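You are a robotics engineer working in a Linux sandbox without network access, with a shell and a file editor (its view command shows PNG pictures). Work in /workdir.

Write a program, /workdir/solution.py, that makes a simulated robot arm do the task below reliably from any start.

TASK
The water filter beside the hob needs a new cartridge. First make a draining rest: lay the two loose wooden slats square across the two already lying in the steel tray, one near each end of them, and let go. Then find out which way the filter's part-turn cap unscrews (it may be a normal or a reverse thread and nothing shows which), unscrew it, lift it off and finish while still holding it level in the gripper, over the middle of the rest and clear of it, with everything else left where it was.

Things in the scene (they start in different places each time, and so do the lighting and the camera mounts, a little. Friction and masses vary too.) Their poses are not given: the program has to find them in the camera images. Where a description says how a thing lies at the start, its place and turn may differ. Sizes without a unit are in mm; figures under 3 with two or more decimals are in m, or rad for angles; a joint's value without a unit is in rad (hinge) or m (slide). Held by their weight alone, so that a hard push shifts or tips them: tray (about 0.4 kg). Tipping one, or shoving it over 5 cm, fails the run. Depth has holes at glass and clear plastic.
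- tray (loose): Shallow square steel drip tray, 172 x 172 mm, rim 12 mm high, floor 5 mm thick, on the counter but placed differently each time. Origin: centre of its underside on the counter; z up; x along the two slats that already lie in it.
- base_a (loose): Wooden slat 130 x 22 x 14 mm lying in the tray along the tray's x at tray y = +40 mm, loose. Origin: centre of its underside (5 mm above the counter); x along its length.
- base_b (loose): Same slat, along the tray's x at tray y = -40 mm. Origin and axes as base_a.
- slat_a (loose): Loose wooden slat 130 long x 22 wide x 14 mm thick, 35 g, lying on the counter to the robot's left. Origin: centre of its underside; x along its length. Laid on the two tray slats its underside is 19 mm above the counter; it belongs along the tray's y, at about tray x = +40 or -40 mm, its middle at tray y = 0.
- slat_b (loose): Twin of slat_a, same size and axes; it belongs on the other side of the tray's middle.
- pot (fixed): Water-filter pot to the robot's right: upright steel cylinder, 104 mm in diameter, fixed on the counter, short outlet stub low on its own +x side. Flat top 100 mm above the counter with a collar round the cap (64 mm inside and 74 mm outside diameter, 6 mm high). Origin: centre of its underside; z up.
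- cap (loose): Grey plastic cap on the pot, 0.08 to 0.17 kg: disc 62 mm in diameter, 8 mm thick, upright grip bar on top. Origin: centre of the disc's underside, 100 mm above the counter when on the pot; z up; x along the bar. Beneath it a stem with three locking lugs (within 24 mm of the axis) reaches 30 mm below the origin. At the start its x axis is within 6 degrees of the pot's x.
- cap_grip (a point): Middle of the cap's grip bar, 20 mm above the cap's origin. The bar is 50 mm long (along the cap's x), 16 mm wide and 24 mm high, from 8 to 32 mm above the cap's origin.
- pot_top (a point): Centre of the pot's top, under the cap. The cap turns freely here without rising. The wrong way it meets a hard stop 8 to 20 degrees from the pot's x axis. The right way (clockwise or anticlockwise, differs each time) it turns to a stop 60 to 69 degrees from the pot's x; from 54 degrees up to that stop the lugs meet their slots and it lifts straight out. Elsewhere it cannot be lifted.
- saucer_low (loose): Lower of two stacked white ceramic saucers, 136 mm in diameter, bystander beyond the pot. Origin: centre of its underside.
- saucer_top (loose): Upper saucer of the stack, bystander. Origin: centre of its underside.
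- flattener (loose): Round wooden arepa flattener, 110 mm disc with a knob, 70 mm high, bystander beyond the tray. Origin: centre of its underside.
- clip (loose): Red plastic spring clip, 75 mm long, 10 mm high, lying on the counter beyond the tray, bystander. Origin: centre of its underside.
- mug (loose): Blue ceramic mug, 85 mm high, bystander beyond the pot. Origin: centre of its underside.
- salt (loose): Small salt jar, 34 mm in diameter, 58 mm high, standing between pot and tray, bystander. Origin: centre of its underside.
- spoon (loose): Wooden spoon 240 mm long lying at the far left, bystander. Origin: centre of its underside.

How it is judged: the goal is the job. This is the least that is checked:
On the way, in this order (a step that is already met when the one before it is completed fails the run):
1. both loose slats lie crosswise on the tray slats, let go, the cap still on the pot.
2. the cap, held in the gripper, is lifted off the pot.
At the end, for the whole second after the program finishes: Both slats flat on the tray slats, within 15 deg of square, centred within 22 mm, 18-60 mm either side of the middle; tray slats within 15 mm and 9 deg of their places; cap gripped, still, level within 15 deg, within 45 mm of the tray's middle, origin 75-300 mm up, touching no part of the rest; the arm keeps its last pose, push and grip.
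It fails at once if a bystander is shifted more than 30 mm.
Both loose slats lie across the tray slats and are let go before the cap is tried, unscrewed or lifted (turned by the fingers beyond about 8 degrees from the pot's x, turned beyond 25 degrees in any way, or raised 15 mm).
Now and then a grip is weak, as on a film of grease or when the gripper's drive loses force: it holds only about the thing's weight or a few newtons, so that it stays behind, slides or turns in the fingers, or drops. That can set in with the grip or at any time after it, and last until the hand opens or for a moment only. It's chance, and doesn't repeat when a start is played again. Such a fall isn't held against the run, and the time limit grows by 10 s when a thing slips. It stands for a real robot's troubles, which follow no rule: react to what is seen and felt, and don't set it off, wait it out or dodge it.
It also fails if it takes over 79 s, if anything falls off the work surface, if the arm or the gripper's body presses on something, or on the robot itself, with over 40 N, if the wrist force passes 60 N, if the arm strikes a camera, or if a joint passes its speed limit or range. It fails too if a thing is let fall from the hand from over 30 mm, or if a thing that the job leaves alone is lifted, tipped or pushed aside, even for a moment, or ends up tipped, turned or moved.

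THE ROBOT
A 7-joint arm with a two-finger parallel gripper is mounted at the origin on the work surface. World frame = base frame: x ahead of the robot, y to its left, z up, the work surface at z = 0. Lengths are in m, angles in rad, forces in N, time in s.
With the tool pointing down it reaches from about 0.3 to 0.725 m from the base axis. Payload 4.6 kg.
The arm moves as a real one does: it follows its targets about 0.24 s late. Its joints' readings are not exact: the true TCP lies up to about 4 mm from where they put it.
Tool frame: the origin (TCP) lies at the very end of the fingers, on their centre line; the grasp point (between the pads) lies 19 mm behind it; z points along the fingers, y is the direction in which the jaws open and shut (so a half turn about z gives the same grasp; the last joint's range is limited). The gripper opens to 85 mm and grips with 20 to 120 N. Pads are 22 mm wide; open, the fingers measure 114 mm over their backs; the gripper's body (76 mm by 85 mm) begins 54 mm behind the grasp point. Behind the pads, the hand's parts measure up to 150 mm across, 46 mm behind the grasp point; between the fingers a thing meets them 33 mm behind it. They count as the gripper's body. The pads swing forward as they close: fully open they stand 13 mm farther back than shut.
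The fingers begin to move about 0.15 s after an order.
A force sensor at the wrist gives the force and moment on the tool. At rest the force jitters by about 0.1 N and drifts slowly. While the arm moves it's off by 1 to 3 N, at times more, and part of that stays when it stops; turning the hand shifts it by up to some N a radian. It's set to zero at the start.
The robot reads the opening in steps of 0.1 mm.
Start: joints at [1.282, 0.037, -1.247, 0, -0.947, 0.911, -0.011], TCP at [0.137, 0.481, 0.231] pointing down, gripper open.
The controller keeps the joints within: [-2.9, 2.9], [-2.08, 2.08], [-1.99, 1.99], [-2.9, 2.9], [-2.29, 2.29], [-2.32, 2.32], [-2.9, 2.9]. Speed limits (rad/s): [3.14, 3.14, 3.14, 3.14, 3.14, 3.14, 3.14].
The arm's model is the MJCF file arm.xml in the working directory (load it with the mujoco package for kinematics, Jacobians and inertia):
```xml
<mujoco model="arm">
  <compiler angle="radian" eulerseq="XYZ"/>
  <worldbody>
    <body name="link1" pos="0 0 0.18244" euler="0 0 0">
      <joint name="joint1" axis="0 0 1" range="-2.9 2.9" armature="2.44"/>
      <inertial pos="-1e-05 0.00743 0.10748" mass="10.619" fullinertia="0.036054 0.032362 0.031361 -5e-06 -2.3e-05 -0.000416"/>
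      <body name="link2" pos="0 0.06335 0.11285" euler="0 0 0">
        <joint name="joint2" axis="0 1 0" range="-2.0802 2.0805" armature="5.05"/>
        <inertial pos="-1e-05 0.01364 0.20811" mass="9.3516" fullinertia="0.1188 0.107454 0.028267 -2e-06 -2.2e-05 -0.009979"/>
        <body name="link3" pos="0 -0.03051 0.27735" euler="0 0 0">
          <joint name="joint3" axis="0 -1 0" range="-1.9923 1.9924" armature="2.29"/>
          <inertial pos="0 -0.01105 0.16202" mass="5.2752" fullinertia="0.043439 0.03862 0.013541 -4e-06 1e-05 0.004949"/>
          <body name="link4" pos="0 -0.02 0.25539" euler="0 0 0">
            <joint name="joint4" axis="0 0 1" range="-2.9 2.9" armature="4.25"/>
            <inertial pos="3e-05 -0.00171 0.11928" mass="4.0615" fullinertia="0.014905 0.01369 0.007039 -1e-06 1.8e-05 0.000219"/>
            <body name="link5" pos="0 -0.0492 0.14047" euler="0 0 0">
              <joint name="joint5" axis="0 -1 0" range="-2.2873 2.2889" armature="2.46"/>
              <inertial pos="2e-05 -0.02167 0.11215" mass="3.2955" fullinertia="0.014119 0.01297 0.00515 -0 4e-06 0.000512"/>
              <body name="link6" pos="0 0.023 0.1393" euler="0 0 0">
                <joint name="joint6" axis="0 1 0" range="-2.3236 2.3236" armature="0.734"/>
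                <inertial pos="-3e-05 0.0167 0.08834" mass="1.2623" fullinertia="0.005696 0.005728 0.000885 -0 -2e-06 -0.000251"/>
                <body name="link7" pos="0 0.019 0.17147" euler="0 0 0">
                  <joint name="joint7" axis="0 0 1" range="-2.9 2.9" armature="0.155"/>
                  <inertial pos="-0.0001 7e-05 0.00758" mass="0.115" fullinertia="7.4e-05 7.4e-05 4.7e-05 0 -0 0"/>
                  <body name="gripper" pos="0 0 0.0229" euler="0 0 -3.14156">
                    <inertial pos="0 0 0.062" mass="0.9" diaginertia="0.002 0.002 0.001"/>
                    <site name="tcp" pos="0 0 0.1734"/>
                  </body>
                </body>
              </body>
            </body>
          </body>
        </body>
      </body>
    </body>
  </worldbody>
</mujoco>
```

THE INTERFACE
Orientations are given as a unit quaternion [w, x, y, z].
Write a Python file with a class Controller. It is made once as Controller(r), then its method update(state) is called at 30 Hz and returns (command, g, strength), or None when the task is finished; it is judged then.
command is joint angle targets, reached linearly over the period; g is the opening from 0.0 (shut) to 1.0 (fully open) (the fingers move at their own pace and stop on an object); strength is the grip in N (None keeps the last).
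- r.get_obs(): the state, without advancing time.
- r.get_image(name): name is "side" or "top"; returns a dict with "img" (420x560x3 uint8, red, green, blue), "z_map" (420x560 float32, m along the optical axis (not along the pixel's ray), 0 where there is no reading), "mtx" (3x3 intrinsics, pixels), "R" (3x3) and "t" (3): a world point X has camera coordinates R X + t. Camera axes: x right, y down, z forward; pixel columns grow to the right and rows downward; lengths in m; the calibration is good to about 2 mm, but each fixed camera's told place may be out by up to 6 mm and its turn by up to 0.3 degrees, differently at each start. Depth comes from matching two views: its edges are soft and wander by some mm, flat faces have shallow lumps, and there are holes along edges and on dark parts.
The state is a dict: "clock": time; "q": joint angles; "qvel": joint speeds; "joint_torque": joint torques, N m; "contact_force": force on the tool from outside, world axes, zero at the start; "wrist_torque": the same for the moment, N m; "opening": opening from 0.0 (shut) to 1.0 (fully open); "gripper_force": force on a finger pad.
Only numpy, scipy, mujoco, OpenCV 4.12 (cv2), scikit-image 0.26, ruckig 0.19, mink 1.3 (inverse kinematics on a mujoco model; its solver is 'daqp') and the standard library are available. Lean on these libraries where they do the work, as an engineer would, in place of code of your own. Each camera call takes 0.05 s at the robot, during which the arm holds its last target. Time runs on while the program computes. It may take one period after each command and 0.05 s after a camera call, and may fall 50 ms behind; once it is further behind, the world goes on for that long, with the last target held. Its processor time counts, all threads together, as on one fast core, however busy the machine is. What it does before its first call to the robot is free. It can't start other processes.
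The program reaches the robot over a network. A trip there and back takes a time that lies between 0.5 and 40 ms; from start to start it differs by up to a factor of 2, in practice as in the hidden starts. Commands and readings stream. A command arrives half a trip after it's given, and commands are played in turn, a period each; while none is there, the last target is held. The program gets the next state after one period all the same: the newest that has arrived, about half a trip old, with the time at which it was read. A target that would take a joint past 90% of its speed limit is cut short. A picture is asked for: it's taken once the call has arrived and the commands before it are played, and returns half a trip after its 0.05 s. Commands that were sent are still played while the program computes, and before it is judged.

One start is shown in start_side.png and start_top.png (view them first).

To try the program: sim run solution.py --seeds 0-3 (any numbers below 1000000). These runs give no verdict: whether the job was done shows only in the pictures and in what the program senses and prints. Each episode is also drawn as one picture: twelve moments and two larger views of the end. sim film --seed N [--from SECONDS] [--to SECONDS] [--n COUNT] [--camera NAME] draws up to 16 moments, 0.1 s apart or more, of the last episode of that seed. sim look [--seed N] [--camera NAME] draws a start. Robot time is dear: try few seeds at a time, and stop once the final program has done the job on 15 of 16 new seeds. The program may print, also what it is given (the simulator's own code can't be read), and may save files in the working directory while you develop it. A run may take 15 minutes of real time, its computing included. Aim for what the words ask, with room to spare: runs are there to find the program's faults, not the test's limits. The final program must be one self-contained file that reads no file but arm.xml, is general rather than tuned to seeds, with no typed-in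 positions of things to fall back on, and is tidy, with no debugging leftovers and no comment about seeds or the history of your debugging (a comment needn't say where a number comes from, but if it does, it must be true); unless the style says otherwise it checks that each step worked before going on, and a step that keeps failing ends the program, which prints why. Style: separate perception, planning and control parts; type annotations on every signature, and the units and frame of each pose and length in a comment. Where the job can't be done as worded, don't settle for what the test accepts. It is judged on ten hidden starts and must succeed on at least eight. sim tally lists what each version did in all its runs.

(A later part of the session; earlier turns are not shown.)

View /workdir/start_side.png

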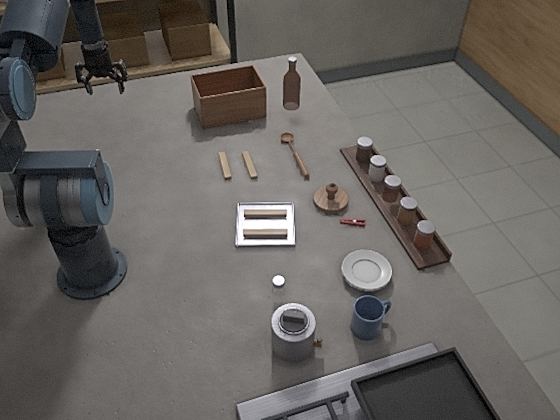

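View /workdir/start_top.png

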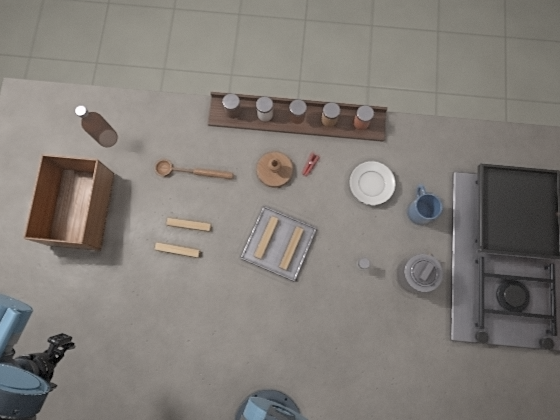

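```bash
cd /workdir; sim run dev.py --seeds 0-1
```

```text
seed 0: ran (45.31 s, 0.68 s of it while the program computed)
  peaks (forces smoothed over 0.04 s; joint_speed as a share of its limit): {'wrist_N': 17.34, 'joint_speed': 0.56}
  printed:
    /workdir/data/r_5013427577.pkl
      9.2 s  slat set down
     20.5 s  slat set down
     22.9 s  both slats lie across the tray slats
     28.8 s  centre -0.00 -2.0 49.6
     32.4 s  centre 0.10 4.4 16.2
     37.2 s  stop 62.90408471198927
seed 1: ran (27.37 s, 0.62 s of it while the program computed)
  peaks (forces smoothed over 0.04 s; joint_speed as a share of its limit): {'wrist_N': 14.16, 'joint_speed': 0.55}
  printed:
    /workdir/data/r_5013556932.pkl
     10.0 s  slat set down
     22.5 s  slat set down
     25.5 s  giving up: a tray slat is hidden or no longer in its place
seed 0 drawn, picture: /workdir/pics/film_11_0.png
seed 1 drawn, picture: /workdir/pics/film_11_1.png
2 run
```

View /workdir/pics/film_11_0.png

```bash
cd /workdir; python show.py 7577 2.5 10 4;python show.py 7577 26.5 44 3
cat > t3.py <<'E'
from solution import *
import pickle,glob,sys
np.set_printoptions(precision=4,suppress=True)
L,ims=pickle.load(open(glob.glob('data/r_*%s.pkl'%sys.argv[1])[0],'rb'))
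class R:
    k=0
    def get_image(s,n): s.k+=1;assert ims[s.k-1][0]==n;return ims[s.k-1][1]
r=R();C=Cameras(r);v=C.calibrate();tr=find_tray(find_slats(v));out=[]
while True:
    print('view')
    for s in find_slats(v): print('  ',placed(s.xy-tr.xy,np.zeros(2),-tr.yaw)*1e3,round(fold(s.yaw-tr.yaw)/DEG,1),round(s.top*1e3,1),round(s.slope,3))
    out.append(np.vstack([v.rgb[130:330,110:460,::-1],np.dstack([v.woodiness()[130:330,110:460]*200]*3)]))
    while r.k<len(ims)-2 and ims[r.k][0]!='top': r.k+=1
    if r.k>=len(ims)-2:break
    v=C.look('top')
cv2.imwrite('v.png',cv2.resize(np.clip(np.hstack(out[-3:]),0,255).astype('u1'),None,fx=2,fy=2))
E
python t3.py 7577; python t3.py 6932
```

View /workdir/v.png

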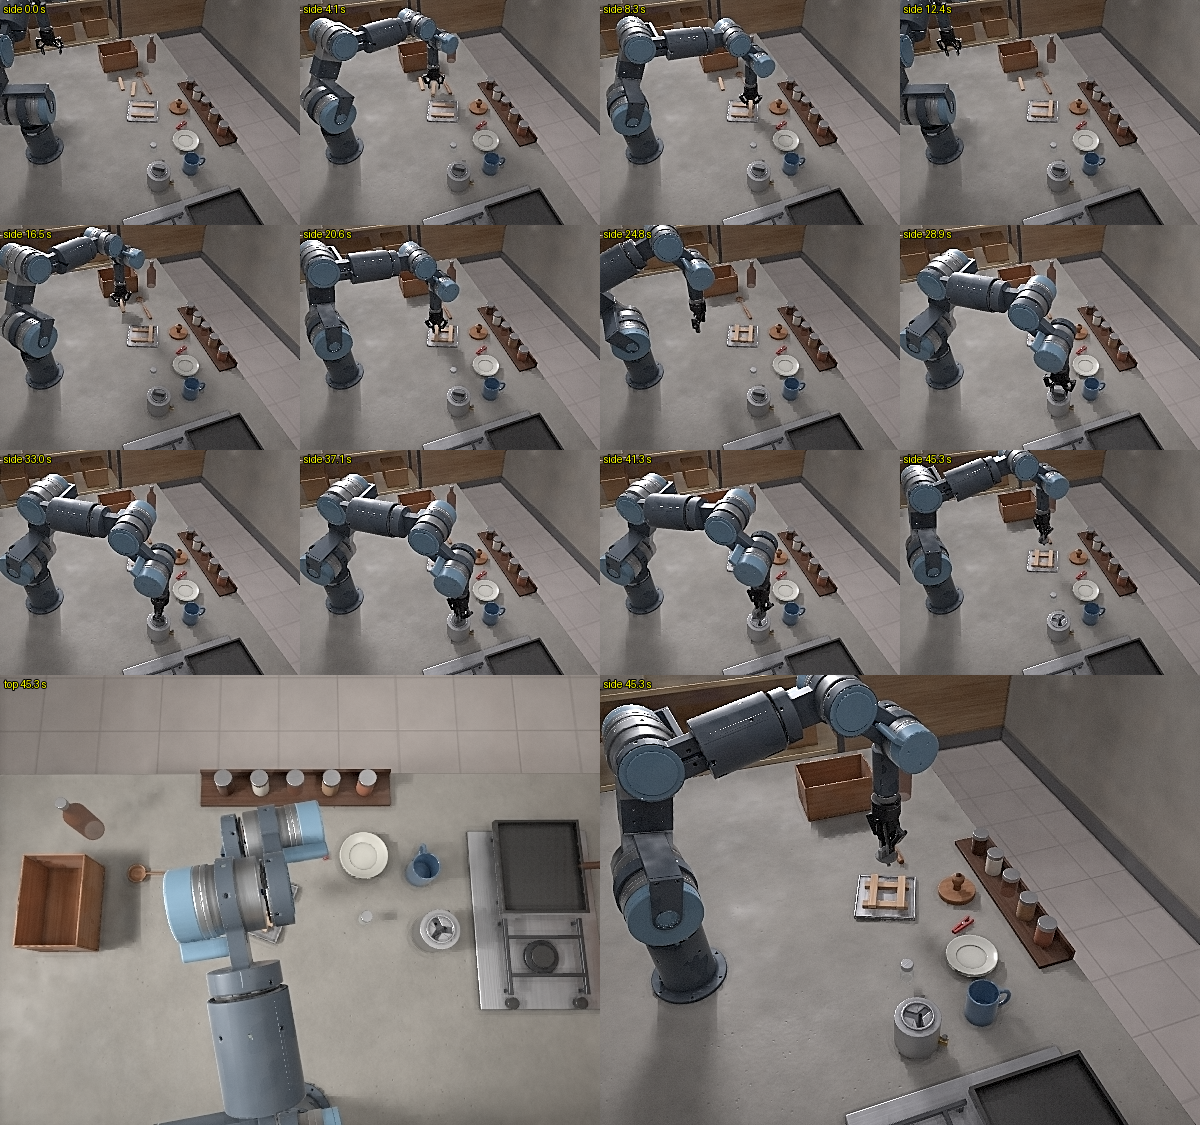

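```text
t x y z yaw | ex ey ez eyaw | fx fy fz tz | gap open squeeze tx ty
2.52 567.9 306.8 51.8 68.5 | -3.8 1.5 4.6 0.0 | -0.3 -0.3 -0.2 -0.00 | 48.0 48.0 0.0 | 0.00 -0.02
2.66 567.9 306.8 36.7 68.5 | -1.4 0.8 18.5 0.0 | 0.3 0.2 0.2 0.01 | 48.0 48.0 0.0 | 0.00 -0.01
2.79 567.9 306.8 23.0 68.5 | -0.1 0.7 27.5 0.0 | 0.4 0.5 -0.1 -0.01 | 48.0 48.0 0.0 | 0.02 -0.02
2.92 567.9 306.8 21.0 68.5 | 0.1 0.4 17.1 0.0 | 1.2 -0.1 -0.4 -0.01 | 48.0 48.0 0.0 | 0.01 -0.01
3.06 567.9 306.8 21.0 68.5 | -0.3 0.1 6.5 0.0 | 0.5 0.1 0.1 -0.00 | 48.0 48.0 0.0 | 0.00 -0.02
3.19 567.9 306.8 21.0 68.5 | -0.1 0.0 2.3 0.0 | 0.1 -0.4 -0.1 -0.01 | 48.0 48.0 0.0 | -0.01 -0.00
3.33 567.9 306.8 21.0 68.5 | 0.0 0.1 0.9 0.0 | 0.2 -0.2 -0.0 0.00 | 48.0 48.0 0.0 | 0.00 0.00
3.46 567.9 306.8 18.8 68.5 | 0.1 0.1 2.6 0.0 | -0.3 0.2 0.2 -0.01 | 48.0 48.0 0.0 | 0.01 0.00
3.59 567.9 306.8 14.8 68.5 | 0.1 0.1 6.0 0.0 | -0.4 0.4 0.1 -0.01 | 48.0 48.0 0.0 | 0.02 0.01
3.73 567.9 306.8 10.8 68.5 | 0.1 0.1 7.8 -0.0 | -0.6 0.0 -0.1 -0.02 | 48.0 48.0 0.0 | 0.01 0.00
3.86 567.9 306.8 6.8 68.5 | -0.0 0.0 8.3 -0.0 | -0.0 0.0 0.1 -0.00 | 48.0 48.0 0.0 | -0.01 0.01
3.99 567.9 306.8 5.0 68.5 | -0.0 0.0 6.4 -0.0 | -0.2 0.8 0.4 -0.00 | 48.0 48.0 0.0 | 0.01 0.01
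4.12 567.9 306.8 5.0 68.5 | -0.1 -0.0 2.8 -0.0 | 0.0 -0.4 -0.2 -0.01 | 48.0 48.0 0.0 | 0.01 0.00
4.26 567.9 306.8 5.0 68.5 | -0.1 -0.0 1.0 -0.0 | 0.4 -0.1 0.1 0.00 | 48.0 48.0 0.0 | 0.01 -0.00
4.39 567.9 306.8 5.0 68.5 | -0.0 0.0 0.4 -0.0 | -0.1 0.1 -0.3 -0.01 | 0.0 48.0 0.0 | -0.01 -0.00
4.53 567.9 306.8 5.0 68.5 | 0.0 0.0 0.2 -0.0 | 0.0 0.3 -0.3 -0.01 | 0.0 45.5 0.0 | -0.01 -0.01
4.66 567.9 306.8 5.0 68.5 | -0.0 0.0 0.1 -0.0 | -0.4 0.1 -0.1 -0.01 | 0.0 26.1 0.0 | 0.01 0.03
4.79 567.9 306.8 5.0 68.5 | 0.0 0.0 0.1 -0.0 | -2.3 -1.6 11.3 -0.01 | 0.0 21.1 21.5 | -0.32 0.42
4.92 567.9 306.8 11.1 68.5 | 0.0 0.0 -6.0 -0.0 | -2.3 -1.7 11.3 -0.01 | 0.0 21.1 21.5 | -0.32 0.42
5.06 567.9 306.8 29.5 68.5 | 0.1 0.1 -24.2 -0.0 | 0.2 0.0 -1.0 0.00 | 0.0 21.1 20.3 | 0.01 -0.03
5.19 567.9 306.8 48.8 68.5 | -0.4 -0.2 -36.6 -0.0 | -0.6 -1.3 -1.3 0.00 | 0.0 21.1 20.3 | 0.00 0.01
5.33 567.9 306.8 57.7 68.5 | 0.1 0.1 -29.6 -0.0 | -0.3 0.2 -1.7 -0.01 | 0.0 21.1 20.3 | 0.01 -0.01
5.46 567.9 306.8 58.0 68.5 | 0.5 0.3 -13.7 -0.0 | -0.7 -0.1 0.3 -0.01 | 0.0 21.1 20.3 | 0.02 0.00
5.59 568.3 303.7 58.0 68.5 | -0.0 3.4 -4.8 0.0 | -0.8 0.5 0.2 0.00 | 0.0 21.1 20.3 | 0.00 -0.00
5.72 571.1 283.7 58.0 68.5 | -3.1 22.8 -1.8 0.1 | 0.2 -0.2 -0.3 -0.01 | 0.0 21.1 20.3 | 0.02 0.01
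5.86 576.2 246.8 58.0 68.4 | -7.3 53.7 0.0 0.1 | -0.1 0.6 -0.3 0.01 | 0.0 21.1 20.3 | 0.06 0.01
5.99 581.7 206.8 58.0 68.3 | -10.0 74.2 0.1 0.2 | 1.2 1.9 0.2 0.00 | 0.0 21.1 20.3 | 0.06 0.00
6.12 587.2 166.8 58.0 68.2 | -10.7 82.4 0.3 0.2 | -0.4 1.1 -0.2 -0.01 | 0.0 21.1 20.3 | 0.03 -0.00
6.26 592.7 127.2 58.0 68.2 | -10.7 84.9 0.3 0.2 | -1.9 -1.0 0.3 -0.01 | 0.0 21.1 20.3 | 0.01 -0.01
6.39 596.9 97.4 58.0 68.1 | -9.3 75.7 0.4 0.1 | -0.2 -0.1 -0.8 -0.01 | 0.0 21.1 20.3 | -0.01 -0.01
6.53 598.3 87.3 58.0 68.1 | -5.6 48.1 0.3 0.0 | -1.1 -2.0 -0.7 -0.00 | 0.0 21.1 20.3 | -0.04 -0.01
6.66 598.3 86.9 58.0 68.1 | -2.2 20.4 0.3 -0.0 | 1.8 -0.7 -0.4 -0.02 | 0.0 21.1 20.3 | -0.06 -0.01
6.79 598.3 86.9 58.0 68.1 | -0.7 7.0 0.2 -0.1 | -0.2 -0.7 -0.6 -0.01 | 0.0 21.1 20.3 | -0.03 0.00
6.92 598.3 86.9 54.9 68.1 | -0.3 2.4 3.1 -0.0 | -0.5 0.4 0.1 -0.01 | 0.0 21.1 20.3 | 0.01 -0.00
7.06 598.3 86.9 44.7 68.1 | -0.1 0.9 13.0 0.0 | -0.2 0.1 -0.2 0.00 | 0.0 21.1 20.3 | 0.01 -0.01
7.19 598.3 86.9 34.0 68.1 | -0.3 0.3 19.9 0.0 | -0.0 0.5 0.6 -0.01 | 0.0 21.1 20.3 | 0.02 -0.00
7.33 598.3 86.9 28.1 68.1 | -0.1 0.1 17.3 0.0 | 0.6 0.3 -0.3 -0.00 | 0.0 21.1 20.3 | -0.01 0.01
7.46 598.3 86.9 28.0 68.1 | -0.2 -0.1 8.2 0.0 | -0.1 0.8 -0.5 -0.01 | 0.0 21.1 20.3 | 0.01 -0.02
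7.59 598.3 86.9 28.0 68.1 | -0.2 -0.1 2.9 0.0 | 0.1 0.3 -0.7 -0.01 | 0.0 21.1 20.3 | 0.01 0.00
7.72 598.3 86.9 28.0 68.1 | -0.0 -0.1 1.0 0.0 | -0.2 0.4 -0.7 -0.00 | 0.0 21.1 20.3 | 0.01 0.00
7.86 598.3 86.9 28.0 68.1 | 0.0 -0.0 0.4 0.0 | 0.2 0.2 -0.2 -0.00 | 0.0 21.1 20.3 | 0.01 -0.00
7.99 598.3 86.9 27.5 68.1 | 0.0 -0.0 0.7 0.0 | -0.2 -0.3 -0.0 -0.00 | 0.0 21.1 20.3 | 0.02 -0.01
8.12 598.3 86.9 26.8 68.1 | 0.0 -0.0 1.2 0.0 | -0.2 -0.1 0.1 -0.01 | 0.0 21.1 20.3 | 0.02 -0.01
8.26 598.3 86.9 26.1 68.1 | 0.0 -0.0 1.4 0.0 | 0.1 -0.3 0.2 -0.00 | 0.0 21.1 20.3 | 0.01 -0.01
8.39 598.3 86.9 25.5 68.1 | 0.0 -0.0 1.4 0.0 | -0.4 -0.4 0.5 -0.00 | 0.0 21.1 20.3 | 0.02 0.01
8.53 598.3 86.9 24.8 68.1 | 0.0 -0.0 1.4 0.0 | -0.4 -0.1 0.1 0.00 | 0.0 21.1 20.3 | 0.00 -0.00
8.66 598.3 86.9 24.1 68.1 | -0.0 -0.0 1.4 0.0 | -0.3 -0.6 -0.1 -0.00 | 0.0 21.1 20.3 | 0.01 0.01
8.79 598.3 86.9 23.5 68.1 | -0.0 -0.0 1.4 0.0 | 0.0 -0.3 0.1 0.01 | 0.0 21.1 20.3 | 0.00 0.00
8.93 598.3 86.9 26.3 68.1 | 0.0 0.0 -2.0 0.0 | -1.8 -0.3 6.7 0.01 | 0.0 21.1 20.9 | 0.01 0.24
9.06 598.3 86.9 24.6 68.1 | 0.3 0.0 -0.3 0.0 | -2.2 -0.3 9.2 0.01 | 0.0 21.1 21.2 | 0.01 0.34
9.19 598.3 86.9 24.6 68.1 | 0.3 0.0 -0.3 0.0 | -2.3 -0.5 9.2 0.01 | 0.0 21.1 21.2 | -0.00 0.34
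9.32 598.3 86.9 24.6 68.1 | 0.3 0.0 -0.3 0.0 | -2.2 -0.3 9.2 0.01 | 38.0 21.1 21.2 | 0.00 0.33
9.46 598.3 86.9 24.6 68.1 | 0.3 0.0 -0.4 0.0 | -0.6 -0.5 0.3 0.00 | 38.0 28.3 0.0 | 0.02 0.02
9.59 598.3 86.9 24.6 68.1 | 0.3 0.0 -0.3 0.0 | -0.2 -0.5 0.5 0.01 | 38.0 38.0 0.0 | 0.00 -0.00
9.72 598.3 86.9 27.8 68.1 | 0.3 0.0 -3.5 0.0 | -0.5 -0.5 0.4 -0.00 | 38.0 38.0 0.0 | -0.02 0.00
9.86 598.3 86.9 45.2 68.1 | -0.1 -0.0 -20.8 0.0 | -0.7 -0.5 0.1 0.00 | 38.0 38.0 0.0 | 0.00 -0.01
9.99 598.3 86.9 66.4 68.1 | -0.6 -0.1 -36.4 0.0 | -1.2 0.9 -1.0 0.00 | 38.0 38.0 0.0 | 0.00 0.01
t x y z yaw | ex ey ez eyaw | fx fy fz tz | gap open squeeze tx ty
26.51 475.0 -368.8 130.0 -124.0 | 0.1 -0.0 22.0 0.0 | -0.7 -2.0 0.6 -0.02 | 76.0 76.0 0.0 | -0.07 0.03
26.61 475.0 -368.8 122.0 -124.0 | 0.0 -0.0 22.6 0.0 | -1.3 -2.1 1.2 -0.03 | 76.0 76.0 0.0 | -0.07 0.03
26.71 475.0 -368.8 114.9 -124.0 | 0.0 -0.0 22.0 0.0 | -1.3 -2.5 0.2 -0.02 | 76.0 76.0 0.0 | -0.07 0.03
26.81 475.0 -368.8 113.0 -124.0 | 0.0 -0.0 16.0 0.0 | -1.7 -2.9 -0.2 -0.01 | 76.0 76.0 0.0 | -0.08 0.02
26.91 475.0 -368.8 113.0 -124.0 | -0.0 0.0 8.8 0.0 | -1.2 -1.7 -0.4 -0.02 | 76.0 76.0 0.0 | -0.08 0.02
27.01 475.0 -368.8 113.0 -124.0 | -0.1 0.1 4.1 -0.0 | -1.2 -3.0 0.4 -0.03 | 76.0 76.0 0.0 | -0.07 0.04
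27.11 475.0 -368.8 113.0 -124.0 | -0.0 0.0 1.9 -0.0 | -0.3 -2.3 -0.1 -0.01 | 76.0 76.0 0.0 | -0.08 0.02
27.21 475.0 -368.8 113.0 -124.0 | 0.0 -0.0 0.9 -0.0 | -1.2 -2.5 0.2 -0.01 | 76.0 76.0 0.0 | -0.07 0.03
27.31 475.0 -368.8 113.0 -124.0 | 0.0 -0.1 0.5 -0.0 | -0.7 -2.5 -0.1 -0.02 | 76.0 76.0 0.0 | -0.08 0.02
27.41 475.0 -368.8 113.0 -124.0 | 0.0 -0.0 0.2 -0.0 | -0.1 -0.2 0.3 -0.01 | 74.0 76.0 0.0 | -0.06 0.02
27.51 475.0 -368.8 113.0 -124.0 | 0.0 -0.0 0.1 -0.0 | 0.2 0.2 0.3 -0.00 | 72.0 76.0 0.0 | -0.08 0.03
27.61 475.0 -368.8 113.0 -124.0 | 0.0 -0.0 0.1 -0.0 | -0.2 -0.1 0.2 0.00 | 70.0 74.1 0.0 | -0.08 0.04
27.71 475.0 -368.8 113.0 -124.0 | -0.0 -0.0 0.0 -0.0 | -0.3 0.0 0.3 -0.01 | 68.0 72.2 0.0 | -0.07 0.02
27.81 475.0 -368.8 113.0 -124.0 | -0.0 -0.0 0.0 -0.0 | 0.1 0.0 0.2 -0.00 | 66.0 70.1 0.0 | -0.08 0.03
27.91 475.0 -368.8 113.0 -124.0 | -0.0 -0.0 0.0 -0.0 | -0.1 -0.2 0.1 0.00 | 64.0 68.1 0.0 | -0.07 0.02
28.01 475.0 -368.8 113.0 -124.0 | -0.0 -0.0 0.0 -0.0 | -0.2 -0.3 0.1 -0.00 | 62.0 66.1 0.0 | -0.06 0.02
28.11 475.0 -368.8 113.0 -124.0 | -0.0 -0.0 0.0 -0.0 | -0.2 -0.1 -0.0 -0.00 | 60.0 64.1 0.0 | -0.08 0.03
28.21 475.0 -368.8 113.0 -124.0 | -0.0 -0.0 0.0 -0.0 | -0.0 0.1 0.1 -0.00 | 58.0 62.2 0.0 | -0.07 0.03
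28.31 475.0 -368.8 113.0 -124.0 | 0.0 0.0 0.0 -0.0 | -0.2 -0.1 0.1 -0.00 | 56.0 60.1 0.0 | -0.07 0.02
28.41 475.0 -368.8 113.0 -124.0 | 0.0 0.0 0.0 0.0 | -0.1 -0.1 0.3 -0.01 | 54.0 58.2 0.0 | -0.07 0.04
28.51 475.0 -368.8 113.0 -124.0 | 0.0 0.0 0.0 0.0 | -0.2 -0.1 0.2 -0.01 | 52.0 56.1 0.0 | -0.06 0.02
28.61 475.0 -368.8 113.0 -124.0 | 0.0 0.0 0.0 -0.0 | -0.2 -0.1 0.1 -0.01 | 50.0 54.1 0.0 | -0.07 0.02
28.71 475.0 -368.8 113.0 -124.0 | 0.0 0.0 0.0 0.0 | 0.2 -0.2 0.3 0.01 | 48.0 52.1 0.1 | -0.10 -0.01
28.81 475.0 -368.8 113.0 -124.0 | 0.1 -0.0 -0.0 0.0 | -0.1 0.1 0.3 0.01 | 46.0 50.1 0.0 | -0.07 0.03
28.91 475.0 -368.8 113.0 -124.0 | 0.1 -0.1 0.1 0.0 | -3.0 2.2 17.5 0.01 | 70.0 49.3 17.9 | 0.36 0.59
29.01 475.0 -368.8 113.0 -124.0 | 0.1 -0.1 0.1 0.0 | -2.8 2.4 17.4 0.00 | 70.0 49.3 17.9 | 0.37 0.58
29.11 475.0 -368.8 113.0 -124.0 | 0.1 -0.0 -0.1 0.0 | -0.3 -0.2 0.3 0.00 | 70.0 61.1 0.0 | -0.06 0.03
29.21 475.0 -368.8 113.0 -124.0 | 0.1 -0.0 -0.1 -0.0 | -0.2 -0.1 0.1 -0.00 | 70.0 70.0 0.0 | -0.09 0.04
29.31 475.0 -368.8 113.0 -124.0 | 0.1 -0.0 -0.1 -0.0 | -0.3 0.0 0.3 -0.01 | 70.0 70.0 0.0 | -0.07 0.03
29.41 475.0 -368.8 113.0 -123.3 | 0.1 -0.0 -0.1 -0.7 | -0.3 -0.2 0.4 -0.01 | 70.0 70.0 0.0 | -0.07 0.03
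29.51 475.0 -368.8 113.0 -120.4 | 0.1 -0.0 -0.1 -3.6 | -0.4 0.0 0.1 0.00 | 70.0 70.0 0.0 | -0.08 0.02
29.61 475.0 -368.8 113.0 -114.7 | 0.1 -0.0 -0.1 -8.8 | -0.4 0.5 -0.4 -0.01 | 70.0 70.0 0.0 | -0.07 0.03
29.71 475.0 -368.8 113.0 -106.2 | 0.1 -0.0 -0.1 -15.5 | 0.1 -0.1 -0.6 -0.01 | 70.0 70.0 0.0 | -0.08 0.02
29.81 475.0 -368.8 113.0 -96.2 | 0.1 -0.0 -0.1 -21.8 | -0.3 0.9 0.3 -0.00 | 70.0 70.0 0.0 | -0.07 0.03
29.91 475.0 -368.8 113.0 -85.8 | 0.1 -0.0 -0.1 -26.0 | 0.9 0.0 -1.0 -0.01 | 70.0 70.0 0.0 | -0.08 0.02
30.01 475.0 -368.8 113.0 -75.5 | 0.1 -0.0 -0.1 -28.2 | 0.6 -0.1 -0.8 -0.01 | 70.0 70.0 0.0 | -0.09 0.01
30.11 475.0 -368.8 113.0 -65.2 | 0.1 -0.0 -0.1 -29.2 | -0.6 -0.7 1.0 -0.01 | 70.0 70.0 0.0 | -0.08 0.00
30.21 475.0 -368.8 113.0 -55.0 | 0.1 -0.0 -0.1 -29.6 | 0.5 -1.6 0.9 -0.01 | 70.0 70.0 0.0 | -0.08 -0.00
30.31 475.0 -368.8 113.0 -45.8 | 0.1 -0.0 -0.1 -28.7 | 1.5 0.1 0.3 -0.01 | 70.0 70.0 0.0 | -0.08 -0.02
30.41 475.0 -368.8 113.0 -39.1 | 0.1 -0.0 -0.1 -25.2 | 2.5 -0.6 0.3 -0.01 | 70.0 70.0 0.0 | -0.08 -0.01
30.51 475.0 -368.8 113.0 -35.3 | 0.1 -0.0 -0.1 -19.5 | 1.1 -0.1 -0.2 0.00 | 70.0 70.0 0.0 | -0.08 -0.02
30.61 475.0 -368.8 113.0 -34.1 | 0.1 -0.0 -0.1 -12.7 | 1.3 -0.4 -0.1 -0.01 | 70.0 70.0 0.0 | -0.06 -0.04
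30.71 475.0 -368.8 113.0 -34.0 | 0.1 -0.0 -0.1 -6.9 | 0.6 0.5 0.4 -0.01 | 38.0 70.0 0.0 | -0.06 -0.03
30.81 475.0 -368.8 113.0 -34.0 | 0.1 -0.0 -0.1 -3.3 | 1.3 0.4 0.4 -0.00 | 38.0 70.0 0.0 | -0.06 -0.05
30.91 475.0 -368.8 113.0 -34.0 | 0.1 -0.0 -0.1 -1.5 | 1.4 -0.0 0.3 -0.00 | 38.0 67.6 0.0 | -0.05 -0.03
31.01 475.0 -368.8 113.0 -34.0 | 0.1 -0.0 -0.1 -0.7 | 1.6 0.4 0.1 -0.00 | 38.0 53.3 0.0 | -0.06 -0.03
31.11 475.0 -368.8 113.0 -34.0 | 0.1 -0.0 -0.1 -0.3 | -0.0 -0.1 -0.0 -0.00 | 37.3 38.9 0.0 | -0.06 -0.04
31.21 475.0 -368.8 113.0 -34.0 | 0.1 -0.0 -0.1 -0.1 | 0.1 0.1 0.3 0.00 | 35.3 38.0 0.0 | -0.06 -0.04
31.31 475.0 -368.8 113.0 -34.0 | 0.1 -0.0 -0.1 -0.1 | 0.4 0.2 0.1 -0.00 | 33.3 37.4 0.0 | -0.05 -0.04
31.41 475.0 -368.8 113.0 -34.0 | 0.1 -0.0 -0.1 -0.0 | 0.2 0.2 0.3 -0.01 | 31.3 35.5 0.0 | -0.06 -0.03
31.51 475.0 -368.8 113.0 -34.0 | 0.1 -0.0 -0.1 -0.0 | 0.2 0.2 0.2 -0.01 | 29.3 33.4 0.0 | -0.06 -0.03
31.61 475.0 -368.8 113.0 -34.0 | 0.1 -0.0 -0.1 -0.0 | 0.3 0.3 0.2 0.00 | 27.3 31.5 0.0 | -0.04 -0.05
31.71 475.0 -368.8 113.0 -34.0 | 0.1 -0.0 -0.1 -0.0 | 0.1 0.1 0.0 -0.01 | 25.3 29.5 0.0 | -0.05 -0.04
31.81 475.0 -368.8 113.0 -34.0 | 0.1 -0.0 -0.1 -0.0 | 0.1 0.2 0.4 0.01 | 23.3 27.4 0.0 | -0.06 -0.03
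31.91 475.0 -368.8 113.0 -34.0 | 0.1 -0.0 -0.1 -0.0 | 0.4 -0.1 0.0 -0.01 | 21.3 25.5 0.0 | -0.06 -0.04
32.01 475.0 -368.8 113.0 -34.0 | 0.1 -0.0 -0.1 -0.0 | 0.1 0.1 0.2 -0.01 | 19.3 23.4 0.0 | -0.06 -0.05
32.11 475.0 -368.8 113.0 -34.0 | 0.1 -0.0 -0.1 -0.0 | 0.2 0.1 0.1 -0.01 | 17.3 21.5 0.0 | -0.06 -0.05
32.21 475.0 -368.8 113.0 -34.0 | 0.1 -0.0 -0.1 0.0 | 0.3 0.1 0.2 -0.00 | 15.3 19.4 0.0 | -0.05 -0.04
32.31 475.0 -368.8 113.0 -34.0 | 0.1 -0.0 -0.1 0.0 | 0.5 -0.1 -0.0 -0.02 | 13.3 17.5 0.0 | -0.05 -0.04
32.41 475.0 -368.7 113.0 -34.0 | 0.1 -0.0 -0.0 0.0 | 5.0 2.4 6.3 -0.02 | 18.2 15.6 12.1 | 0.39 -0.97
32.51 475.0 -368.7 113.0 -34.0 | 0.2 -0.0 -0.0 0.0 | 3.1 1.0 7.1 0.00 | 0.0 15.5 19.6 | 0.16 -0.60
32.61 475.0 -368.7 113.0 -34.0 | 0.1 0.0 -0.1 0.0 | -0.0 0.1 -0.1 -0.01 | 0.0 18.1 0.0 | -0.05 -0.01
32.71 475.0 -368.7 113.0 -34.0 | 0.2 -0.0 0.0 0.0 | 2.6 1.2 5.3 -0.01 | 0.0 15.3 22.5 | 0.26 -0.54
32.81 475.0 -368.7 113.0 -34.0 | 0.2 -0.0 0.0 0.0 | 2.3 0.9 4.8 0.00 | 0.0 15.3 22.3 | 0.16 -0.50
32.91 475.0 -368.7 113.0 -34.0 | 0.2 -0.0 0.0 0.0 | 2.3 0.9 4.8 0.00 | 0.0 15.3 22.4 | 0.17 -0.51
33.01 475.0 -368.7 113.0 -34.0 | 0.2 -0.0 0.0 0.0 | 2.1 0.8 4.8 -0.01 | 0.0 15.3 22.4 | 0.16 -0.50
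33.11 475.0 -368.7 113.0 -34.0 | 0.1 -0.0 0.0 0.0 | 2.2 0.8 5.0 0.00 | 0.0 15.3 22.4 | 0.17 -0.51
33.21 475.0 -368.7 113.0 -34.0 | 0.1 -0.0 0.0 0.0 | 2.4 1.0 4.9 -0.01 | 0.0 15.3 22.4 | 0.16 -0.50
33.31 475.0 -368.7 113.0 -33.0 | 0.2 -0.1 0.1 -1.0 | 0.1 3.3 17.2 -0.01 | 0.0 14.9 43.7 | 0.59 0.02
33.41 475.0 -368.7 113.0 -31.5 | 0.2 -0.1 0.1 -2.5 | 1.4 1.2 6.8 -0.03 | 0.0 14.9 41.9 | 0.23 -0.29
33.51 475.0 -368.7 113.0 -30.0 | 0.2 -0.1 0.1 -3.5 | 1.0 1.2 6.8 -0.05 | 0.0 14.9 41.9 | 0.20 -0.33
33.61 475.0 -368.7 113.0 -28.5 | 0.2 -0.1 0.1 -4.0 | 1.7 1.0 6.7 -0.04 | 0.0 14.9 41.9 | 0.18 -0.31
33.71 475.0 -368.7 113.0 -27.0 | 0.2 -0.1 0.1 -4.2 | 1.4 1.0 6.7 -0.05 | 0.0 14.9 41.9 | 0.17 -0.31
33.81 475.0 -368.7 113.0 -25.5 | 0.2 -0.1 0.1 -4.3 | 2.1 0.7 7.1 -0.04 | 0.0 14.9 41.9 | 0.17 -0.30
33.91 475.0 -368.7 113.0 -24.0 | 0.2 -0.1 0.1 -4.4 | 1.5 0.3 7.3 -0.04 | 0.0 14.9 41.9 | 0.15 -0.30
34.01 475.0 -368.7 113.0 -22.5 | 0.2 -0.1 0.1 -4.4 | 1.3 0.5 7.1 -0.03 | 0.0 14.9 41.9 | 0.15 -0.28
34.11 475.0 -368.7 113.0 -21.0 | 0.2 -0.1 0.1 -4.4 | 1.1 0.9 7.0 -0.04 | 0.0 14.9 41.9 | 0.15 -0.29
34.21 475.0 -368.7 113.0 -19.5 | 0.2 -0.1 0.1 -4.4 | 0.9 0.8 6.5 -0.04 | 0.0 14.9 41.9 | 0.13 -0.27
34.31 475.0 -368.7 113.0 -18.0 | 0.2 -0.1 0.1 -4.4 | 1.2 1.1 6.1 -0.04 | 0.0 14.9 41.9 | 0.18 -0.35
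34.41 475.0 -368.7 113.0 -16.5 | 0.2 -0.1 0.1 -4.4 | 1.4 0.8 6.5 -0.04 | 0.0 14.9 41.9 | 0.16 -0.33
34.51 475.0 -368.7 113.0 -15.0 | 0.2 -0.1 0.1 -4.4 | 1.4 1.1 7.1 -0.04 | 0.0 14.9 41.9 | 0.17 -0.33
34.61 475.0 -368.7 113.0 -13.5 | 0.2 -0.1 0.1 -4.4 | 0.9 0.7 6.5 -0.04 | 0.0 14.9 41.9 | 0.17 -0.33
34.71 475.0 -368.7 113.0 -12.0 | 0.2 -0.1 0.1 -4.4 | 1.1 0.8 6.8 -0.03 | 0.0 14.9 41.9 | 0.16 -0.30
34.81 475.0 -368.7 113.0 -10.5 | 0.2 -0.1 0.1 -4.4 | 1.5 1.3 6.6 -0.03 | 0.0 14.9 41.9 | 0.14 -0.31
34.91 475.0 -368.7 113.0 -9.0 | 0.2 -0.1 0.1 -4.4 | 0.8 1.3 6.5 -0.03 | 0.0 14.9 41.9 | 0.13 -0.30
35.01 475.0 -368.7 113.0 -7.5 | 0.2 -0.1 0.1 -4.4 | 1.4 0.9 5.9 -0.04 | 0.0 14.9 41.9 | 0.13 -0.31
35.11 475.0 -368.7 113.0 -6.0 | 0.2 -0.1 0.1 -4.4 | 1.9 0.7 6.4 -0.03 | 0.0 14.9 41.9 | 0.12 -0.30
35.21 475.0 -368.7 113.0 -4.5 | 0.2 -0.1 0.1 -4.4 | 1.1 0.8 6.7 -0.03 | 0.0 14.9 41.9 | 0.11 -0.30
35.31 475.0 -368.7 113.0 -3.0 | 0.1 -0.1 0.1 -4.4 | 0.5 1.0 7.4 -0.03 | 0.0 14.9 41.9 | 0.13 -0.32
35.41 475.0 -368.7 113.0 -1.5 | 0.1 -0.1 0.1 -4.4 | 1.3 1.1 6.1 -0.03 | 0.0 14.9 41.9 | 0.13 -0.36
35.51 475.0 -368.7 113.0 -0.0 | 0.1 -0.1 0.1 -4.4 | 1.3 0.7 6.9 -0.03 | 0.0 14.9 41.9 | 0.14 -0.34
35.61 475.0 -368.7 113.0 1.5 | 0.1 -0.1 0.1 -4.4 | 1.1 0.9 6.5 -0.03 | 0.0 14.9 41.9 | 0.13 -0.34
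35.71 475.0 -368.7 113.0 3.0 | 0.1 -0.1 0.1 -4.4 | 1.1 1.2 6.3 -0.04 | 0.0 14.9 41.9 | 0.12 -0.33
35.81 475.0 -368.7 113.0 5.2 | 0.1 -0.1 0.1 -5.1 | 1.7 1.7 6.1 -0.02 | 0.0 14.9 41.9 | 0.11 -0.32
35.91 475.0 -368.7 113.0 8.7 | 0.1 -0.1 0.1 -7.1 | 1.3 0.7 6.4 -0.04 | 0.0 14.9 41.9 | 0.12 -0.33
36.01 475.0 -368.7 113.0 12.2 | 0.1 -0.1 0.1 -8.6 | 1.4 1.0 7.0 -0.03 | 0.0 14.9 41.9 | 0.11 -0.34
36.11 475.0 -368.7 113.0 15.7 | 0.1 -0.1 0.1 -9.5 | 0.9 1.0 6.6 -0.04 | 0.0 14.9 41.9 | 0.10 -0.33
36.21 475.0 -368.7 113.0 17.8 | 0.1 -0.1 0.1 -8.6 | 0.7 0.3 6.0 -0.02 | 0.0 14.9 41.9 | 0.10 -0.34
36.31 475.0 -368.7 113.0 19.3 | 0.1 -0.1 0.1 -6.8 | 1.0 0.7 6.4 -0.03 | 0.0 14.9 41.9 | 0.10 -0.32
36.41 475.0 -368.7 113.0 20.8 | 0.1 -0.1 0.1 -5.6 | 0.7 2.0 5.6 -0.04 | 0.0 14.9 41.9 | 0.09 -0.32
36.51 475.0 -368.7 113.0 22.3 | 0.1 -0.1 0.1 -4.9 | 1.8 1.1 6.4 -0.03 | 0.0 14.9 41.9 | 0.10 -0.33
36.61 475.0 -368.7 113.0 23.8 | 0.1 -0.1 0.1 -4.6 | 1.1 1.6 6.3 -0.01 | 0.0 14.9 41.9 | 0.10 -0.33
36.71 475.0 -368.7 113.0 25.3 | 0.1 -0.1 0.1 -4.5 | 0.9 1.3 6.4 -0.03 | 0.0 14.9 41.9 | 0.10 -0.34
36.81 475.0 -368.7 113.0 26.8 | 0.1 -0.1 0.1 -4.4 | 1.1 1.1 6.8 -0.03 | 0.0 14.9 41.9 | 0.11 -0.34
36.91 475.0 -368.7 113.0 28.3 | 0.1 -0.1 0.1 -4.4 | 1.8 1.4 6.3 -0.03 | 0.0 14.9 41.9 | 0.10 -0.36
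37.01 475.1 -368.7 113.0 29.8 | 0.2 -0.2 0.2 -4.4 | 5.5 -2.2 7.1 -0.15 | 0.0 14.9 42.0 | -0.70 -1.09
37.11 475.1 -368.7 113.0 31.3 | 0.3 -0.4 0.2 -4.4 | 5.7 -4.7 6.4 -0.18 | 0.0 14.9 41.9 | -1.14 -1.33
37.21 475.1 -368.8 113.0 32.8 | 0.5 -0.6 0.3 -4.4 | 7.5 -5.2 5.0 -0.24 | 0.0 14.9 41.7 | -1.33 -1.61
37.31 475.2 -368.8 113.0 25.9 | 0.7 -0.8 0.4 4.0 | 9.1 -4.4 4.4 -0.35 | 0.0 14.9 41.7 | -1.30 -1.95
37.41 475.2 -368.8 113.0 25.9 | 0.7 -0.8 0.5 4.2 | 9.8 -3.1 2.7 -0.14 | 0.0 14.9 41.4 | -1.14 -2.06
37.51 475.2 -368.8 113.0 25.9 | 0.6 -0.7 0.4 2.4 | 3.5 -0.4 -1.3 -0.04 | 0.0 14.9 40.9 | -0.35 -0.80
37.61 475.2 -368.8 113.0 25.9 | 0.3 -0.5 0.3 1.2 | 2.5 -0.3 0.3 -0.02 | 0.0 14.9 41.1 | -0.38 -0.61
37.71 475.3 -368.8 113.0 25.9 | 0.2 -0.4 0.2 0.5 | 2.1 -1.0 3.4 -0.02 | 0.0 14.9 41.5 | -0.47 -0.53
37.81 475.3 -368.8 113.0 25.9 | 0.1 -0.4 0.2 0.2 | 2.1 -1.5 5.5 -0.01 | 0.0 14.9 41.7 | -0.53 -0.56
37.91 475.3 -368.8 113.1 25.9 | 0.1 -0.4 0.1 0.1 | 2.3 -1.6 5.7 0.01 | 0.0 14.9 41.8 | -0.50 -0.57
38.01 475.3 -368.8 113.5 25.9 | 0.1 -0.4 -0.3 0.0 | 2.4 -1.1 5.5 -0.00 | 0.0 14.9 41.8 | -0.46 -0.57
38.11 475.3 -368.8 113.9 25.9 | 0.1 -0.4 -0.7 0.0 | 2.9 -1.3 3.9 -0.01 | 0.0 14.9 41.5 | -0.52 -0.73
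38.21 475.3 -368.8 114.3 25.9 | 0.0 -0.3 -1.1 -0.0 | 5.0 -1.0 0.7 -0.02 | 0.0 14.9 41.1 | -0.48 -1.10
38.31 475.3 -368.8 114.7 25.9 | -0.1 -0.2 -1.4 -0.0 | 6.4 -0.3 -2.6 -0.03 | 0.0 14.9 40.7 | -0.42 -1.39
38.41 475.3 -368.8 115.1 25.9 | -0.1 -0.2 -1.6 -0.0 | 6.8 -0.4 -2.9 -0.06 | 0.0 14.9 40.6 | -0.42 -1.47
38.51 475.4 -368.8 115.5 25.9 | -0.2 -0.2 -1.7 -0.0 | 6.5 -0.3 -2.9 -0.06 | 0.0 14.9 40.6 | -0.41 -1.47
38.61 475.4 -368.8 115.9 25.9 | -0.2 -0.2 -1.8 -0.0 | 6.4 -0.1 -3.2 -0.05 | 0.0 14.9 40.6 | -0.42 -1.45
38.71 475.4 -368.8 116.3 25.9 | -0.2 -0.2 -1.8 -0.0 | 6.6 0.1 -3.1 -0.05 | 0.0 14.9 40.6 | -0.42 -1.44
38.81 475.5 -368.8 116.7 25.9 | -0.3 -0.2 -1.9 -0.0 | 6.4 -0.1 -3.2 -0.07 | 0.0 14.9 40.6 | -0.44 -1.42
38.91 475.5 -368.8 117.1 25.9 | -0.3 -0.2 -1.9 -0.0 | 6.4 -0.3 -3.1 -0.06 | 0.0 14.9 40.6 | -0.44 -1.40
39.01 475.5 -368.8 117.5 25.9 | -0.3 -0.2 -2.0 -0.0 | 6.0 -0.5 -3.0 -0.06 | 0.0 14.9 40.6 | -0.53 -1.31
39.11 475.6 -368.8 117.9 25.9 | -0.3 -0.2 -2.0 -0.0 | 5.6 -0.1 -3.2 -0.06 | 0.0 14.9 40.6 | -0.55 -1.28
39.21 475.6 -368.8 120.4 25.9 | -0.4 -0.2 -4.2 -0.0 | 5.3 -0.4 -3.0 -0.07 | 0.0 14.9 40.6 | -0.57 -1.23
39.31 475.6 -368.8 122.9 25.9 | -0.4 -0.2 -6.2 -0.0 | 5.3 -0.7 -3.1 -0.07 | 0.0 14.9 40.7 | -0.63 -1.23
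39.41 475.6 -368.9 125.4 25.9 | -0.5 -0.1 -7.5 -0.0 | 5.0 -1.5 -2.8 -0.08 | 0.0 14.9 40.7 | -0.72 -1.13
39.51 475.6 -368.9 127.9 25.9 | -0.6 -0.1 -8.1 -0.0 | 2.2 -2.9 -2.6 -0.09 | 0.0 14.9 40.7 | -1.10 -0.64
39.61 475.6 -368.9 130.4 25.9 | -0.7 -0.1 -8.3 -0.0 | 2.5 -1.8 -2.0 -0.07 | 0.0 14.9 40.8 | -0.96 -0.55
39.71 475.6 -368.9 132.9 25.9 | -1.0 0.2 -8.1 -0.0 | 0.4 1.4 -1.6 0.01 | 0.0 14.9 40.9 | 0.02 -0.01
39.81 475.6 -368.9 135.4 25.9 | -0.9 0.4 -7.9 -0.0 | -0.8 0.9 -1.6 0.01 | 0.0 14.9 40.9 | -0.02 -0.04
39.91 475.6 -368.9 137.9 25.9 | -0.5 0.2 -7.6 -0.0 | 0.4 1.4 -0.8 -0.00 | 0.0 14.9 40.9 | -0.00 -0.03
40.01 475.6 -368.9 140.4 25.9 | -0.3 0.1 -7.5 -0.0 | 0.0 1.5 -1.6 0.01 | 0.0 14.9 40.9 | -0.02 -0.04
40.11 475.6 -368.9 142.9 25.9 | -0.2 0.0 -7.4 -0.0 | -0.3 1.2 -1.4 -0.00 | 0.0 14.9 40.9 | -0.02 -0.03
40.21 475.6 -368.9 145.4 25.9 | -0.1 -0.0 -7.3 -0.0 | 0.3 1.5 -1.2 0.01 | 0.0 14.9 40.9 | -0.01 -0.02
40.31 475.6 -368.9 147.9 25.9 | -0.1 -0.0 -7.3 -0.0 | 0.0 2.0 -1.7 0.01 | 0.0 14.9 40.9 | -0.00 -0.03
40.41 475.6 -368.9 150.4 25.9 | -0.1 -0.0 -7.3 -0.0 | -0.3 1.8 -1.3 0.00 | 0.0 14.9 40.9 | -0.00 -0.03
40.51 475.6 -368.9 152.9 25.9 | -0.1 -0.1 -7.2 -0.0 | 0.3 1.1 -1.3 0.01 | 0.0 14.9 40.9 | -0.00 -0.02
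40.61 475.6 -368.9 155.4 25.9 | -0.1 -0.1 -7.2 -0.0 | 0.2 1.7 -1.7 0.01 | 0.0 14.9 40.9 | -0.01 -0.04
40.71 475.6 -368.9 157.9 25.9 | -0.1 -0.1 -7.2 -0.0 | 0.1 0.9 -0.9 0.01 | 0.0 14.9 40.9 | -0.00 -0.02
40.81 475.6 -368.9 160.4 25.9 | -0.1 -0.1 -7.2 -0.0 | -0.0 1.4 -1.5 0.00 | 0.0 14.9 40.9 | 0.00 -0.03
40.91 475.6 -368.9 162.9 25.9 | -0.1 -0.1 -7.2 -0.0 | -0.1 1.4 -1.4 0.01 | 0.0 14.9 40.9 | -0.01 -0.03
41.01 475.6 -368.9 165.4 25.9 | -0.0 -0.1 -7.2 -0.0 | -0.0 1.6 -1.4 -0.00 | 0.0 14.9 40.9 | -0.01 -0.03
41.11 475.6 -368.9 167.9 25.9 | -0.0 -0.1 -7.2 -0.0 | -0.1 1.4 -1.3 0.01 | 0.0 14.9 40.9 | -0.01 -0.03
41.21 475.6 -368.9 170.4 25.9 | -0.0 -0.1 -7.2 -0.0 | -0.1 1.5 -1.3 0.02 | 0.0 14.9 40.9 | -0.01 -0.04
41.31 475.6 -368.9 172.9 25.9 | -0.0 -0.0 -7.2 -0.0 | 0.6 1.6 -1.5 0.00 | 0.0 14.9 40.9 | -0.01 -0.03
41.41 475.7 -368.8 174.6 25.9 | -0.0 -0.1 -6.4 -0.0 | 0.2 1.6 -1.7 0.01 | 0.0 14.9 40.9 | 0.01 -0.04
41.51 476.2 -365.7 174.6 25.9 | -0.6 -3.2 -3.9 -0.0 | -0.2 1.7 -1.7 0.01 | 0.0 14.9 40.9 | -0.00 -0.03
41.61 478.6 -352.7 174.6 25.9 | -2.9 -16.1 -1.9 0.0 | 0.4 1.1 -1.2 -0.00 | 0.0 14.9 40.9 | -0.02 -0.04
41.71 483.0 -328.5 174.6 25.9 | -6.8 -38.4 -0.4 -0.0 | 0.4 0.4 -1.7 0.01 | 0.0 14.9 40.9 | -0.08 -0.04
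41.81 488.4 -298.9 174.6 25.9 | -10.8 -60.2 0.3 -0.0 | -1.0 0.1 -1.8 0.01 | 0.0 14.9 40.9 | -0.10 -0.02
41.91 493.8 -268.9 174.6 25.9 | -13.1 -74.0 0.3 -0.0 | -0.5 -0.8 -0.7 0.00 | 0.0 14.9 40.9 | -0.09 -0.02
42.01 499.3 -238.9 174.6 25.9 | -14.1 -81.0 0.4 -0.0 | 0.9 0.7 -2.0 0.02 | 0.0 14.9 40.9 | -0.05 -0.02
42.11 504.7 -208.9 174.6 25.9 | -14.3 -84.2 0.6 0.0 | -0.8 1.6 -0.1 0.01 | 0.0 14.9 40.9 | -0.02 -0.03
42.21 510.2 -178.9 174.6 25.9 | -14.3 -85.6 0.6 0.0 | 2.5 2.9 -0.8 0.00 | 0.0 14.9 40.9 | -0.02 -0.04
42.31 515.6 -148.9 174.6 25.9 | -14.3 -86.2 0.6 0.0 | 0.7 0.5 -0.7 -0.00 | 0.0 14.9 40.9 | -0.01 -0.03
42.41 521.1 -118.9 174.6 25.9 | -14.4 -86.5 0.6 0.0 | -0.3 1.1 -1.4 0.00 | 0.0 14.9 40.9 | -0.01 -0.03
42.51 526.5 -88.9 174.6 25.9 | -14.4 -86.6 0.6 0.0 | -0.5 0.4 -1.9 0.02 | 0.0 14.9 40.9 | -0.01 -0.02
42.61 532.0 -58.9 174.6 25.9 | -14.5 -86.8 0.5 0.0 | 0.3 1.7 -0.5 0.01 | 0.0 14.9 40.9 | -0.01 -0.03
42.71 537.4 -28.9 174.6 25.9 | -14.5 -86.9 0.5 0.0 | 0.3 1.1 -0.1 0.01 | 0.0 14.9 40.9 | -0.01 -0.03
42.81 542.9 1.1 174.6 25.9 | -14.6 -87.0 0.5 0.0 | 2.5 2.0 -1.1 0.02 | 0.0 14.9 40.9 | -0.01 -0.04
42.91 548.3 31.1 174.6 25.9 | -15.3 -87.0 0.0 0.0 | 0.1 2.6 -3.2 0.01 | 0.0 14.9 40.9 | -0.03 -0.04
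43.01 553.7 60.8 174.6 25.9 | -15.3 -86.8 0.0 0.0 | 0.4 1.8 -0.9 0.02 | 0.0 14.9 40.9 | -0.01 -0.03
43.11 558.2 85.2 174.6 25.9 | -14.3 -81.4 0.1 0.0 | 0.3 2.5 -0.9 0.02 | 0.0 14.9 40.9 | -0.01 -0.04
43.21 560.6 98.5 174.6 25.9 | -11.4 -65.2 0.1 0.0 | 0.4 1.7 -0.3 0.01 | 0.0 14.9 40.9 | 0.01 -0.04
43.31 561.2 101.8 174.6 25.9 | -7.4 -41.7 0.1 0.1 | 0.3 -0.6 -0.1 0.01 | 0.0 14.9 40.9 | 0.04 -0.04
43.41 561.2 101.8 174.6 25.9 | -4.2 -21.6 0.0 0.1 | -0.1 2.2 -1.7 0.01 | 0.0 14.9 40.9 | 0.07 -0.03
43.51 561.2 101.8 174.6 25.9 | -2.2 -9.8 0.0 0.1 | 0.3 2.4 -1.2 0.02 | 0.0 14.9 40.9 | 0.05 -0.02
43.61 561.2 101.8 174.6 25.9 | -1.2 -4.3 0.0 0.0 | 0.2 1.5 -1.4 0.01 | 0.0 14.9 40.9 | 0.02 -0.03
43.71 561.2 101.8 174.6 25.9 | -0.6 -2.0 0.0 0.0 | 0.3 1.4 -1.3 0.02 | 0.0 14.9 40.9 | 0.00 -0.02
43.81 561.2 101.8 174.6 25.9 | -0.3 -1.0 0.0 -0.0 | -0.0 1.3 -1.0 0.00 | 0.0 14.9 40.9 | -0.01 -0.02
view
   [-0.3698 39.6923] 0.2 18.9 -0.002
   [  0.3698 -39.6923] -0.2 16.7 0.012
   [-70.3106 192.6729] -89.6 12.9 -0.023
   [-152.4848  241.3293] -73.4 13.6 -0.038
view
   [43.5645  0.0307] -89.9 31.3 0.034
   [-152.447   241.4182] -73.3 13.2 -0.02
   [-0.0512 39.6896] 0.1 19.4 0.039
   [ -0.3881 -40.2066] -0.2 19.6 0.071
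view
   [43.5841 -0.6475] -89.6 31.6 0.058
   [-35.9533   2.3941] -89.6 32.3 0.005
   [-0.6307 39.2998] 0.2 21.3 -0.037
   [ -0.6191 -40.3658] -0.0 20.5 0.028
view
   [214.0257 355.35  ] 65.8 15.0 -0.03
   [-0.0366 39.8904] 0.0 18.5 0.011
   [  0.0366 -39.8904] -0.0 18.8 0.051
   [ 98.2046 236.8917] 84.5 12.7 0.0
view
   [214.4231 355.9936] 65.8 14.3 -0.04
   [-0.2722 40.1358] -0.3 19.3 -0.046
   [-40.1451  -5.397 ] -89.9 32.0 0.004
   [ -1.0848 -39.7552] 0.2 20.8 0.034
view
   [39.3139 -5.2818] -89.6 33.6 0.08
   [-40.1371  -5.3522] -89.9 31.7 0.018
```

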